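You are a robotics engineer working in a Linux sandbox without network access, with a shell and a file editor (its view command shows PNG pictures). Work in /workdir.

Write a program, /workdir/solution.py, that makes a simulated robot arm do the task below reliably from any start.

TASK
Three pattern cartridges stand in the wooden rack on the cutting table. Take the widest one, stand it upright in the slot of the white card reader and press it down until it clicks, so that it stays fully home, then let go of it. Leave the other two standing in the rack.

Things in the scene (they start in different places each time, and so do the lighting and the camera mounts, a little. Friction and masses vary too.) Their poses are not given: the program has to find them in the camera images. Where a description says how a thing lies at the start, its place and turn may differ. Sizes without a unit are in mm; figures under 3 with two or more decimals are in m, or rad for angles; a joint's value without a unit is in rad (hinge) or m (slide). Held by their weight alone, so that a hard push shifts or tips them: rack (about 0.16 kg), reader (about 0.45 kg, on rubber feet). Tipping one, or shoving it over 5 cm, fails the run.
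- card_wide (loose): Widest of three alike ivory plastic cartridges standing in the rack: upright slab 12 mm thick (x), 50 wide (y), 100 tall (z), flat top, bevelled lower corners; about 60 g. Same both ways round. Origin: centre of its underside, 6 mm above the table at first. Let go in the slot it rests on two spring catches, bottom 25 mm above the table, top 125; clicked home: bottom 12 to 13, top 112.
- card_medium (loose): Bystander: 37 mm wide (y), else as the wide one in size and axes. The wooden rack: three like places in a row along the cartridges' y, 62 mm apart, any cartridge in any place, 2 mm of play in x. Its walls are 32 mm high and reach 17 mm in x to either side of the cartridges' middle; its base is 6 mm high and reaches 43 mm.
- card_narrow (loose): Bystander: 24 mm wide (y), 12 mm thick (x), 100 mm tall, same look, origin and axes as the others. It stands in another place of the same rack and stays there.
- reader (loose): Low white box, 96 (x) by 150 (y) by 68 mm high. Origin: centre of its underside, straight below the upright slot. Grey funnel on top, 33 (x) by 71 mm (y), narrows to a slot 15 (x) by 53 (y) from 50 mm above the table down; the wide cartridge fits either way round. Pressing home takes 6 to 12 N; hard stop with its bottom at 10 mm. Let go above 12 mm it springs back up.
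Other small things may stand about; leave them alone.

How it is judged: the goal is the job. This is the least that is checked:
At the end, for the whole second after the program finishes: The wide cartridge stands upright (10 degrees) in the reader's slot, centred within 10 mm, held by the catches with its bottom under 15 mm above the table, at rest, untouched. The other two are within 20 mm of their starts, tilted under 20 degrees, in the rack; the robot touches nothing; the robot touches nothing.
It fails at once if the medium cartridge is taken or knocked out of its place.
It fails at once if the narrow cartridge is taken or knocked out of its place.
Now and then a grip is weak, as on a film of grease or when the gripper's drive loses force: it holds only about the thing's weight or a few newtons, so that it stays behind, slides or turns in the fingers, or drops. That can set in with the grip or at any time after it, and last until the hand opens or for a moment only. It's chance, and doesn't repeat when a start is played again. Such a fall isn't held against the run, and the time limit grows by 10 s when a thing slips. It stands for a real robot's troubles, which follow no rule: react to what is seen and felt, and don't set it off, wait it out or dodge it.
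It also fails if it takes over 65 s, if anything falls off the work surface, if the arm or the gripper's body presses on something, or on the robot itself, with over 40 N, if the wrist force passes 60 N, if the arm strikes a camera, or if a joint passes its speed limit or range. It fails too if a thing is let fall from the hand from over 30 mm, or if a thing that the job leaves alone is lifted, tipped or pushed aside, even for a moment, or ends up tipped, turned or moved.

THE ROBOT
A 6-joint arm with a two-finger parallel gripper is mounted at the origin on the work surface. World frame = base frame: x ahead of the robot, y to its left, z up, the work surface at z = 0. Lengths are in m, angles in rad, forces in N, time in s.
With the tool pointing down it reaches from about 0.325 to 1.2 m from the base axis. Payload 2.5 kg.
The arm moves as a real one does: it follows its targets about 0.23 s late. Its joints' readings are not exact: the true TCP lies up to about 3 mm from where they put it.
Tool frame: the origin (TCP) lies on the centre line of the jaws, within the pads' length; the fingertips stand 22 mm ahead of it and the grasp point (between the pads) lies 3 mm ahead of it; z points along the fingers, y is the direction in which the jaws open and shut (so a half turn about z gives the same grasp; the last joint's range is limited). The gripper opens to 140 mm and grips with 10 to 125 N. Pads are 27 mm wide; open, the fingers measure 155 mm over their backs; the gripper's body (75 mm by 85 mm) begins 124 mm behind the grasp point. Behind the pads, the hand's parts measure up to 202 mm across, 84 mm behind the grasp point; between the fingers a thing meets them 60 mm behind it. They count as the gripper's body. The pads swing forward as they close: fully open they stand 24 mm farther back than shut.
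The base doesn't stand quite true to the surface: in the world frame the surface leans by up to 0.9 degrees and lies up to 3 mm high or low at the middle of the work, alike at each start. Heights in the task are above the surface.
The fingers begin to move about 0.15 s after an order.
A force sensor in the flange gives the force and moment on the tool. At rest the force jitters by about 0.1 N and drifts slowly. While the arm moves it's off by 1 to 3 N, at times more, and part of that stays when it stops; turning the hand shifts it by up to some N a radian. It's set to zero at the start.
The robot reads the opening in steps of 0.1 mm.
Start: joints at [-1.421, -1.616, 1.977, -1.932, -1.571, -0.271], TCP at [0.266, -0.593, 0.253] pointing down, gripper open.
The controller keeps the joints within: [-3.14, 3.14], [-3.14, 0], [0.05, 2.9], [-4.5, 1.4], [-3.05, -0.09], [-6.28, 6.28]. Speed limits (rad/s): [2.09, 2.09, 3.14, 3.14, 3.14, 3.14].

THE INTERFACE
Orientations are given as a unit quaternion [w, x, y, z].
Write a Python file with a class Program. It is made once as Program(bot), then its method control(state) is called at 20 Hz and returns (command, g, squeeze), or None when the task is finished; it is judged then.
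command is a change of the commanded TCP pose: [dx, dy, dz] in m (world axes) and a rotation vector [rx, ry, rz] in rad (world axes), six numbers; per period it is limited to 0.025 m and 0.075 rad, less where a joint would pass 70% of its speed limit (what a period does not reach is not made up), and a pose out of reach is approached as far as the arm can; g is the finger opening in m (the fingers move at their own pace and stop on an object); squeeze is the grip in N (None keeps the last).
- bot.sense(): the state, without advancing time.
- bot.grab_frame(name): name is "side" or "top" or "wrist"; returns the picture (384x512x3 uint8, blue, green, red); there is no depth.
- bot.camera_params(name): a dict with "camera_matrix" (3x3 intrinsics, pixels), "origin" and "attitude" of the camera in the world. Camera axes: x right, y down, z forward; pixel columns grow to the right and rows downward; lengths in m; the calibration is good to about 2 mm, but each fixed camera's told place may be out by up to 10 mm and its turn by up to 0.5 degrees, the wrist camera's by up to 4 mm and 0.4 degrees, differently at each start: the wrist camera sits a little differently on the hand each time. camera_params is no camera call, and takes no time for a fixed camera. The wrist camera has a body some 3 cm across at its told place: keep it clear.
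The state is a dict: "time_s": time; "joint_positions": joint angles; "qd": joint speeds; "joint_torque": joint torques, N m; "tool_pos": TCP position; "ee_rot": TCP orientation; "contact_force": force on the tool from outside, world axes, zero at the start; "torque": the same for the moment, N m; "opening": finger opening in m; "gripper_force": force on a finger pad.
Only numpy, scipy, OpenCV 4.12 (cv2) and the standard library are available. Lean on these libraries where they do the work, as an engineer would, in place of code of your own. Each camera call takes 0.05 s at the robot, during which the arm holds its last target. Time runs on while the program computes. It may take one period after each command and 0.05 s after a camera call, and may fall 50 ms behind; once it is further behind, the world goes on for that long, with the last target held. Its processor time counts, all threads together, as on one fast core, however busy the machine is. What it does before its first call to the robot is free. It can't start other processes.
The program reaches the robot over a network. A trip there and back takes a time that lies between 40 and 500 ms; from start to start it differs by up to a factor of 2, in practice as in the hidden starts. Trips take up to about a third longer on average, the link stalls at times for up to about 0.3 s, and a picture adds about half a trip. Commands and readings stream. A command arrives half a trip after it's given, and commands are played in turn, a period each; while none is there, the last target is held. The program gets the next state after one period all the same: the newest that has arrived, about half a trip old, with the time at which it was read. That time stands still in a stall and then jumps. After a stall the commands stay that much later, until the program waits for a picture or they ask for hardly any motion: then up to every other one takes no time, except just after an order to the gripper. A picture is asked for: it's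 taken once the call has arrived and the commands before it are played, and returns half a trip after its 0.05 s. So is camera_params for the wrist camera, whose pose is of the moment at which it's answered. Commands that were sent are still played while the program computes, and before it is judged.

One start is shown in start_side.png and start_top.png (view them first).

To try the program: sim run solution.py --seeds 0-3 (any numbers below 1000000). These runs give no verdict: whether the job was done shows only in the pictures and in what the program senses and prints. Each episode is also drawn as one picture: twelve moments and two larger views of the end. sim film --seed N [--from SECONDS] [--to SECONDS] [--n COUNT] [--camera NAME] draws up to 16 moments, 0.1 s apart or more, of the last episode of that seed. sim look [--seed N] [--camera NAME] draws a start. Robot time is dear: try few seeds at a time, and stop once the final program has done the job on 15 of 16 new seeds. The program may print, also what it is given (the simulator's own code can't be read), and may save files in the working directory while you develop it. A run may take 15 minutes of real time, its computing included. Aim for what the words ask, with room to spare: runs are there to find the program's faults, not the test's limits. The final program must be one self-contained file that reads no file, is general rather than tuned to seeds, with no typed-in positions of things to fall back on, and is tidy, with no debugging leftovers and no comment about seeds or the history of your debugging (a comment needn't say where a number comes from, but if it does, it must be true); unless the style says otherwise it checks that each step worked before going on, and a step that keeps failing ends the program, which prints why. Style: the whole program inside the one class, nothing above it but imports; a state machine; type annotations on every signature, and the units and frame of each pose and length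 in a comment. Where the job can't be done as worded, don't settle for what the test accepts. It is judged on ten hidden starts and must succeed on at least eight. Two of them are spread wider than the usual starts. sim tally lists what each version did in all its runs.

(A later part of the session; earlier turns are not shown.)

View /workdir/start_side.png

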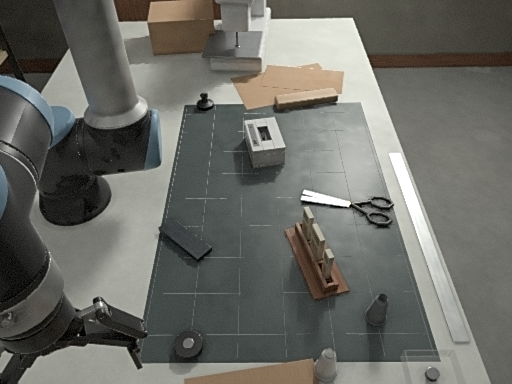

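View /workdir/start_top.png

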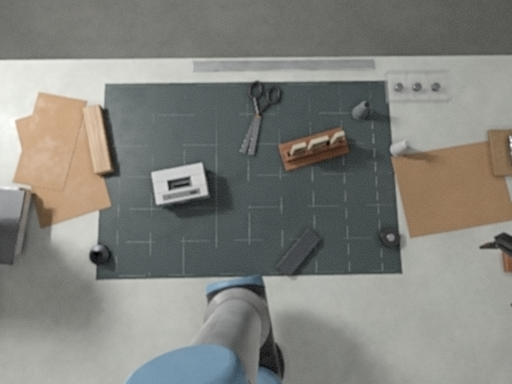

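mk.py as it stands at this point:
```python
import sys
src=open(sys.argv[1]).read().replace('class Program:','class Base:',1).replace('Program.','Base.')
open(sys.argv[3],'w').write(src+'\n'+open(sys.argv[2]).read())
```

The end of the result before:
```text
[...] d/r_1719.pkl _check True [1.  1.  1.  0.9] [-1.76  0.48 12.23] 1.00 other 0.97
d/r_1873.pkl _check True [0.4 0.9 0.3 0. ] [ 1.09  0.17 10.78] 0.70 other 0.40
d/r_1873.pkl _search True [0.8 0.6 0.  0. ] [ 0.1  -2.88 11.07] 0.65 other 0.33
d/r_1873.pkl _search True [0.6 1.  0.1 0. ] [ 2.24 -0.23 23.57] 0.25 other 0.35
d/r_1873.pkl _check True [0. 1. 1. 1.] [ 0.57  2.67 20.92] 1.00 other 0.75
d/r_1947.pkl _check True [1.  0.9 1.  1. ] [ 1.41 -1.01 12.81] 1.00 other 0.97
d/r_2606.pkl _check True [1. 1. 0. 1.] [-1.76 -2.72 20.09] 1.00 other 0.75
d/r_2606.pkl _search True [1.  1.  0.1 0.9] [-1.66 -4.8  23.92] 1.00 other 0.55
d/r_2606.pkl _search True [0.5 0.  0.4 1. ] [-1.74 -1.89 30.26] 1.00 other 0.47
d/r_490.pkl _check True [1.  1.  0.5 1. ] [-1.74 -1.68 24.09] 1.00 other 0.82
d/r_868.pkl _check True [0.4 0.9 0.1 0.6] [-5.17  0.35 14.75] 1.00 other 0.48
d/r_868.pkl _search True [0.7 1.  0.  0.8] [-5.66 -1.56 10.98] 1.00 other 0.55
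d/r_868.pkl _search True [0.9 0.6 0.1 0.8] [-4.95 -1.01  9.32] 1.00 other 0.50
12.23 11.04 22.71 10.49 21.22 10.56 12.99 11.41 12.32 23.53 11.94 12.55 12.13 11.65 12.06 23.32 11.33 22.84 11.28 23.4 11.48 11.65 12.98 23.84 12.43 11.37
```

```bash
cd /workdir; md5sum solution.py; python3 mk.py solution.py dev.py run1.py; sim run run1.py --seeds 207 | grep -v 'drawn\|printed'; python3 mk.py solution.py late.py run2.py; sim run run2.py --seeds 28 | grep -v 'drawn\|printed'; sim run solution.py --seeds 300-307 | grep -v 'drawn\|printed'
```

```text
805b9c513522e931d3227833d7310b65  solution.py
seed 207: ran (25.06 s, 0.42 s of it while the program computed)
  peaks (forces smoothed over 0.04 s; joint_speed as a share of its limit): {'wrist_N': 32.14, 'joint_speed': 0.35}
     refine [ 0.1 -0.1  0.1]
     press True stop err -1.0 peak [ 8.5  6.5 29.8]
     height 12.2
    Done: the wide cartridge is home in the reader.
    survey@0.0 find_reader@0.8 find_row@3.7 take@6.0 carry@9.2 insert@11.6 release@20.5 check@21.7
    d/r_1520.pkl
1 run
seed 28: ran (29.07 s, 0.54 s of it while the program computed)
  peaks (forces smoothed over 0.04 s; joint_speed as a share of its limit): {'wrist_N': 21.5, 'joint_speed': 0.34}
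     refine [-0.  -0.  -0.1]
     WEAK True 14.3 _insert 0.0
    15.3 s: the cartridge slipped from the fingers; next: CHECK
     height 23.3
    16.9 s: the cartridge has not clicked home yet; next: PUSH
     press True stop err -0.4 peak [ 2.4  4.  21.3]
     height 13.1
    Done: the wide cartridge is home in the reader.
    survey@0.0 find_reader@1.0 find_row@3.9 take@6.6 carry@9.9 insert@13.1 check@15.3 push@16.9 check@25.6
    d/r_1629.pkl
1 run
seed 300: ran (29.25 s, 0.58 s of it while the program computed)
  peaks (forces smoothed over 0.04 s; joint_speed as a share of its limit): {'wrist_N': 26.13, 'joint_speed': 0.43}
    Done: the wide cartridge is home in the reader.
seed 301: ran (25.87 s, 0.52 s of it while the program computed)
  peaks (forces smoothed over 0.04 s; joint_speed as a share of its limit): {'wrist_N': 21.67, 'joint_speed': 0.52}
    Done: the wide cartridge is home in the reader.
seed 302: ran (26.52 s, 0.56 s of it while the program computed)
  peaks (forces smoothed over 0.04 s; joint_speed as a share of its limit): {'wrist_N': 23.27, 'joint_speed': 0.31}
    Done: the wide cartridge is home in the reader.
seed 303: ran (27.63 s, 0.53 s of it while the program computed)
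  peaks (forces smoothed over 0.04 s; joint_speed as a share of its limit): {'wrist_N': 24.26, 'joint_speed': 0.38}
    Done: the wide cartridge is home in the reader.
seed 304: ran (29.07 s, 0.53 s of it while the program computed)
  peaks (forces smoothed over 0.04 s; joint_speed as a share of its limit): {'wrist_N': 21.52, 'joint_speed': 0.38}
    Done: the wide cartridge is home in the reader.
seed 305: ran (29.33 s, 0.49 s of it while the program computed)
  peaks (forces smoothed over 0.04 s; joint_speed as a share of its limit): {'wrist_N': 22.19, 'joint_speed': 0.38}
    Done: the wide cartridge is home in the reader.
seed 306: ran (26.71 s, 0.51 s of it while the program computed)
  peaks (forces smoothed over 0.04 s; joint_speed as a share of its limit): {'wrist_N': 22.03, 'joint_speed': 0.46}
    Done: the wide cartridge is home in the reader.
seed 307: ran (28.13 s, 0.57 s of it while the program computed)
  peaks (forces smoothed over 0.04 s; joint_speed as a share of its limit): {'wrist_N': 27.59, 'joint_speed': 0.37}
    Done: the wide cartridge is home in the reader.
8 run
```

```bash
cd /workdir; sim run solution.py --seeds 308-315 | grep -v 'drawn\|printed'; python3 - <<'E'
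import cv2,glob,numpy as np
ims=[cv2.resize(cv2.imread(sorted(glob.glob(f'pics/film_*_{s}.png'))[-1])[675:],None,fx=.55,fy=.55,interpolation=cv2.INTER_AREA) for s in range(300,316)]
ims+=[ims[0]*0]*2
cv2.imwrite('m.png',np.vstack([np.hstack(ims[i:i+3]) for i in range(0,18,3)]))
E
sim tally solution.py | tail -30
```

View /workdir/m.png

```text
seed 308: ran (26.65 s, 0.52 s of it while the program computed)
  peaks (forces smoothed over 0.04 s; joint_speed as a share of its limit): {'wrist_N': 26.24, 'joint_speed': 0.4}
    Done: the wide cartridge is home in the reader.
seed 309: ran (25.11 s, 0.51 s of it while the program computed)
  peaks (forces smoothed over 0.04 s; joint_speed as a share of its limit): {'wrist_N': 25.8, 'joint_speed': 0.31}
    Done: the wide cartridge is home in the reader.
seed 310: ran (27.96 s, 0.56 s of it while the program computed)
  peaks (forces smoothed over 0.04 s; joint_speed as a share of its limit): {'wrist_N': 26.96, 'joint_speed': 0.29}
    Done: the wide cartridge is home in the reader.
seed 311: ran (25.37 s, 0.56 s of it while the program computed)
  peaks (forces smoothed over 0.04 s; joint_speed as a share of its limit): {'wrist_N': 23.29, 'joint_speed': 0.38}
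    Done: the wide cartridge is home in the reader.
seed 312: ran (27.17 s, 0.49 s of it while the program computed)
  peaks (forces smoothed over 0.04 s; joint_speed as a share of its limit): {'wrist_N': 25.11, 'joint_speed': 0.3}
    Done: the wide cartridge is home in the reader.
seed 313: ran (26.46 s, 0.5 s of it while the program computed)
  peaks (forces smoothed over 0.04 s; joint_speed as a share of its limit): {'wrist_N': 27.81, 'joint_speed': 0.35}
    Done: the wide cartridge is home in the reader.
seed 314: ran (26.51 s, 0.56 s of it while the program computed)
  peaks (forces smoothed over 0.04 s; joint_speed as a share of its limit): {'wrist_N': 22.56, 'joint_speed': 0.4}
    Done: the wide cartridge is home in the reader.
seed 315: ran (26.66 s, 0.5 s of it while the program computed)
  peaks (forces smoothed over 0.04 s; joint_speed as a share of its limit): {'wrist_N': 24.89, 'joint_speed': 0.3}
    Done: the wide cartridge is home in the reader.
8 run
versions 1-10: 26 runs
version 11, run2.py: 2 runs, on seeds 21-22; peak wrist force 23 N, highest fall 10 mm, largest shift of a thing to be left alone 2 mm
version 12, run3.py: 4 runs, on seeds 19-20,23-24; peak wrist force 23 N, highest fall 90 mm, largest shift of a thing to be left alone 0 mm
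version 13, solution.py: 6 runs, on seeds 100-105; peak wrist force 30 N, highest fall 0 mm, largest shift of a thing to be left alone 0 mm
version 14, run1.py: 1 runs, on seeds 102; peak wrist force 23 N, highest fall 0 mm, largest shift of a thing to be left alone 0 mm
version 15, run1.py: 1 runs, on seeds 25; peak wrist force 24 N, highest fall 0 mm, largest shift of a thing to be left alone 0 mm
version 16, run2.py: 1 runs, on seeds 26; peak wrist force 2 N, highest fall 27 mm, largest shift of a thing to be left alone 0 mm
version 17, run2.py: 3 runs, on seeds 26-28; peak wrist force 24 N, highest fall 40 mm, largest shift of a thing to be left alone 0 mm
version 18, solution.py: 8 runs, on seeds 200-207; peak wrist force 30 N, highest fall 0 mm, largest shift of a thing to be left alone 0 mm
version 19, run1.py: 1 runs, on seeds 207; peak wrist force 23 N, highest fall 0 mm, largest shift of a thing to be left alone 0 mm
version 20, run1.py: 1 runs, on seeds 207; peak wrist force 32 N, highest fall 0 mm, largest shift of a thing to be left alone 0 mm
version 21, run2.py: 1 runs, on seeds 28; peak wrist force 22 N, highest fall 41 mm, largest shift of a thing to be left alone 0 mm
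version 22, solution.py as it stands: 16 runs, on seeds 300-315; peak wrist force 28 N, highest fall 0 mm, largest shift of a thing to be left alone 5 mm
```

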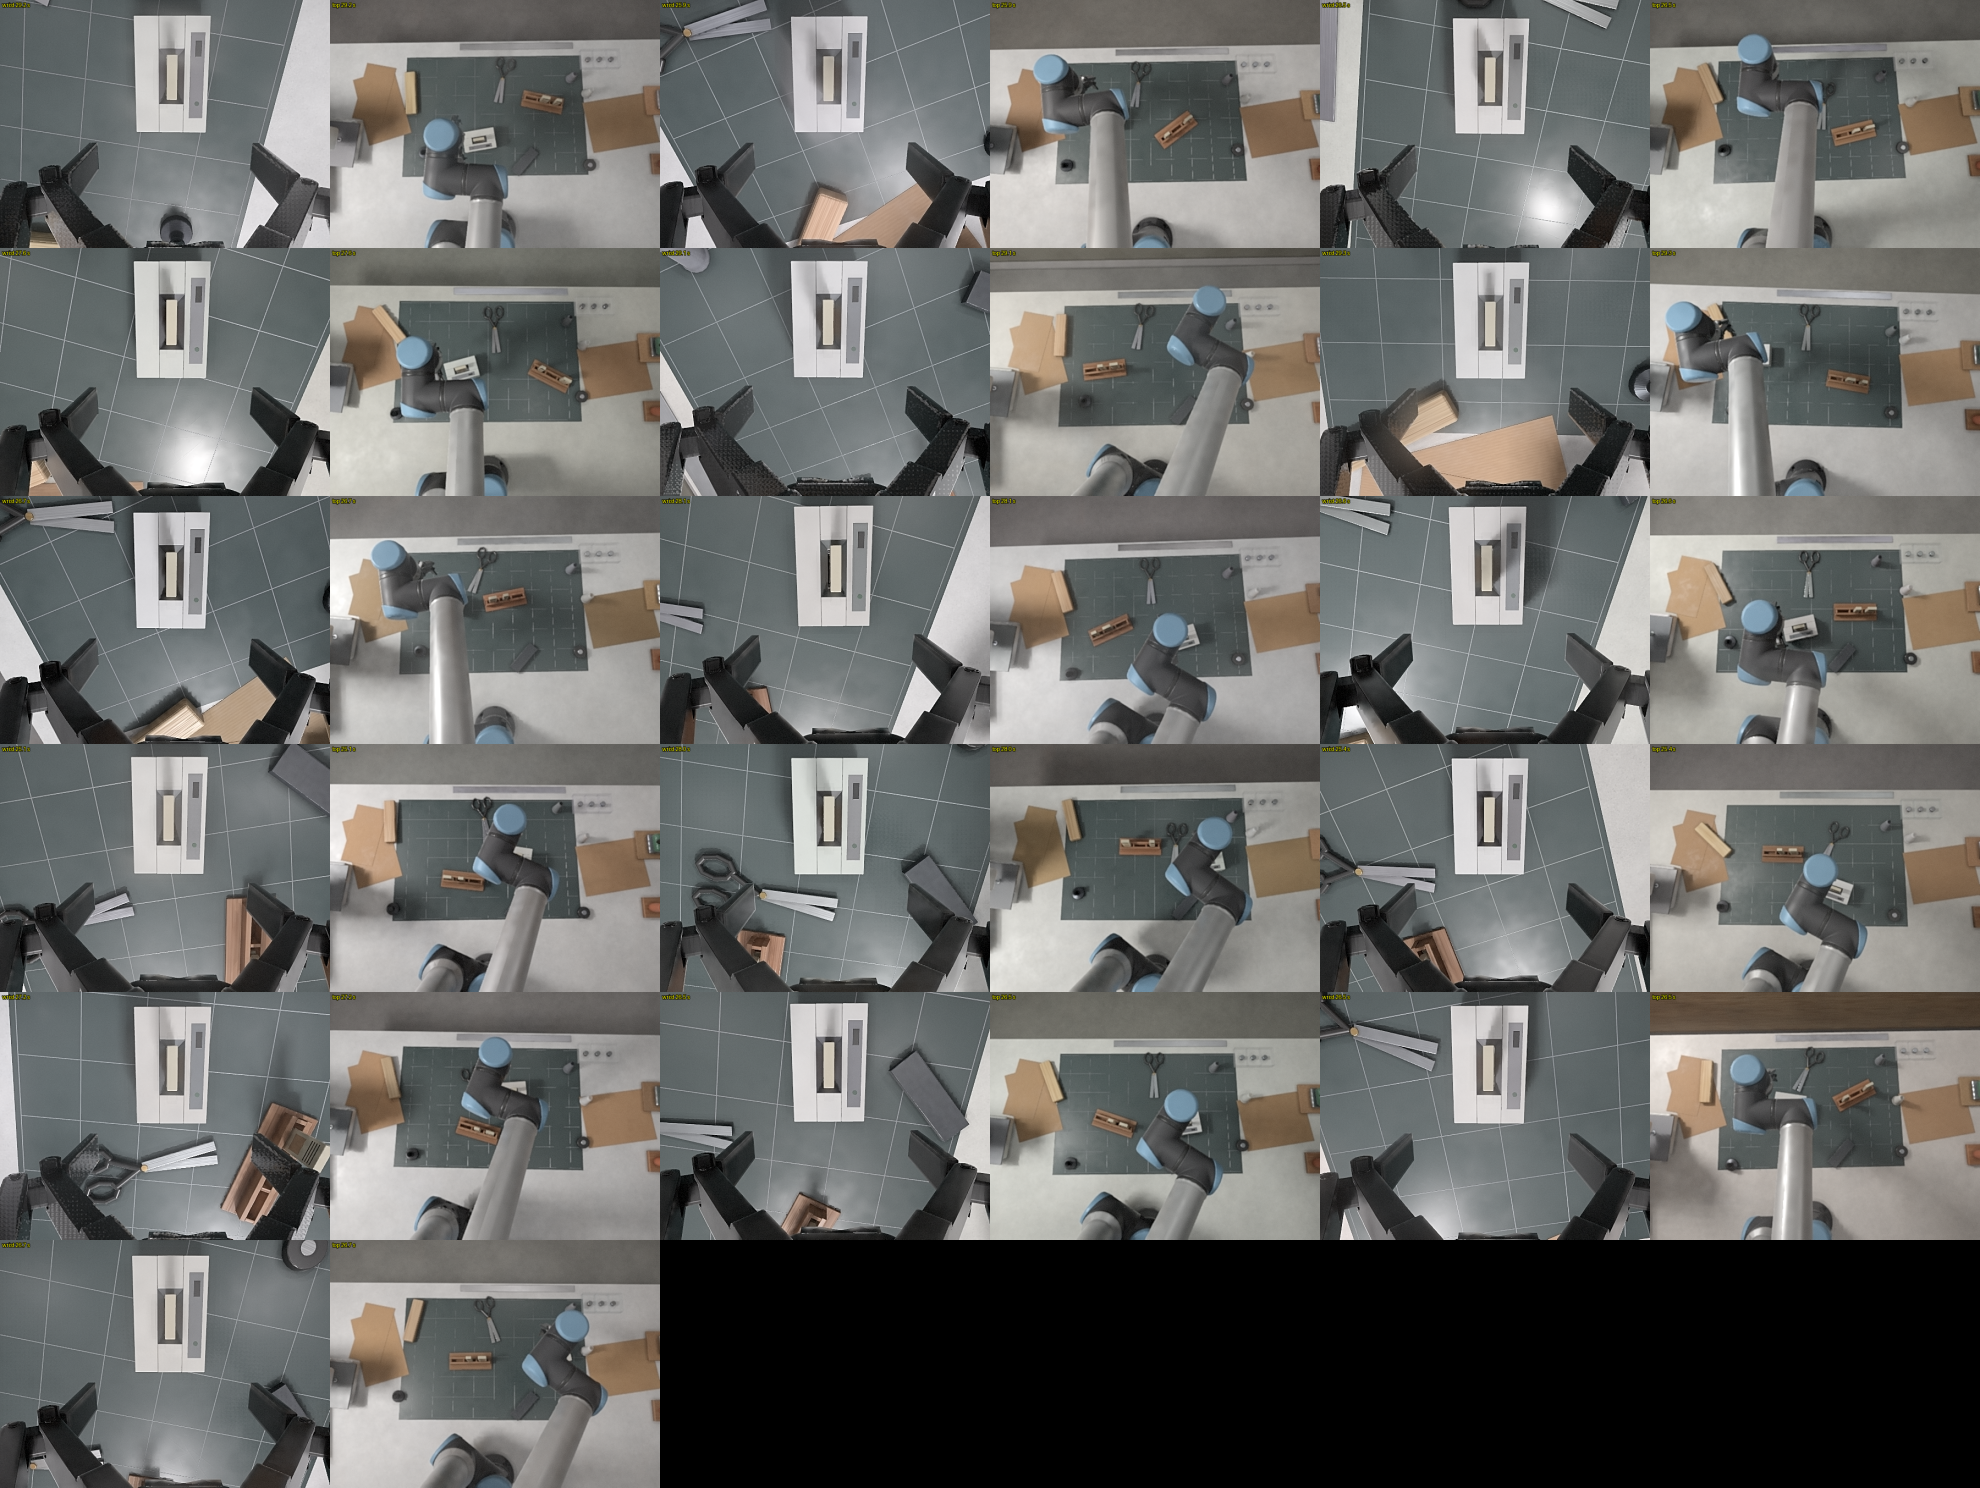

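```bash
cd /workdir; sim tally | head -14; for s in $(seq 300 315); do for t in 0 24; do f=$(sim film --seed $s --from $t --to $t.05 --n 1 --camera top | awk '{print $2}'); cp $f d/top_${s}_$t.png; done; done; python3 - <<'E'
import cv2,numpy as np
o=[]
for s in range(300,316):
    a,b=[cv2.imread(f'd/top_{s}_{t}.png') for t in(0,24)];d=cv2.convertScaleAbs(cv2.absdiff(a,b),alpha=4);o.append(cv2.resize(cv2.addWeighted(d,1,a,.25,0),(512,384)))
print(a.shape);cv2.imwrite('m.png',np.vstack([np.hstack(o[i:i+4]) for i in range(0,16,4)]))
E
```

View /workdir/m.png

```text
versions 1-10: 26 runs
version 11, run2.py: 2 runs, on seeds 21-22; peak wrist force 23 N, highest fall 10 mm, largest shift of a thing to be left alone 2 mm
version 12, run3.py: 4 runs, on seeds 19-20,23-24; peak wrist force 23 N, highest fall 90 mm, largest shift of a thing to be left alone 0 mm
version 13, solution.py: 6 runs, on seeds 100-105; peak wrist force 30 N, highest fall 0 mm, largest shift of a thing to be left alone 0 mm
version 14, run1.py: 1 runs, on seeds 102; peak wrist force 23 N, highest fall 0 mm, largest shift of a thing to be left alone 0 mm
version 15, run1.py: 1 runs, on seeds 25; peak wrist force 24 N, highest fall 0 mm, largest shift of a thing to be left alone 0 mm
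version 16, run2.py: 1 runs, on seeds 26; peak wrist force 2 N, highest fall 27 mm, largest shift of a thing to be left alone 0 mm
version 17, run2.py: 3 runs, on seeds 26-28; peak wrist force 24 N, highest fall 40 mm, largest shift of a thing to be left alone 0 mm
version 18, solution.py: 8 runs, on seeds 200-207; peak wrist force 30 N, highest fall 0 mm, largest shift of a thing to be left alone 0 mm
version 19, run1.py: 1 runs, on seeds 207; peak wrist force 23 N, highest fall 0 mm, largest shift of a thing to be left alone 0 mm
version 20, run1.py: 1 runs, on seeds 207; peak wrist force 32 N, highest fall 0 mm, largest shift of a thing to be left alone 0 mm
version 21, run2.py: 1 runs, on seeds 28; peak wrist force 22 N, highest fall 41 mm, largest shift of a thing to be left alone 0 mm
version 22, solution.py as it stands: 16 runs, on seeds 300-315; peak wrist force 28 N, highest fall 0 mm, largest shift of a thing to be left alone 5 mm
(450, 1200, 3)
```

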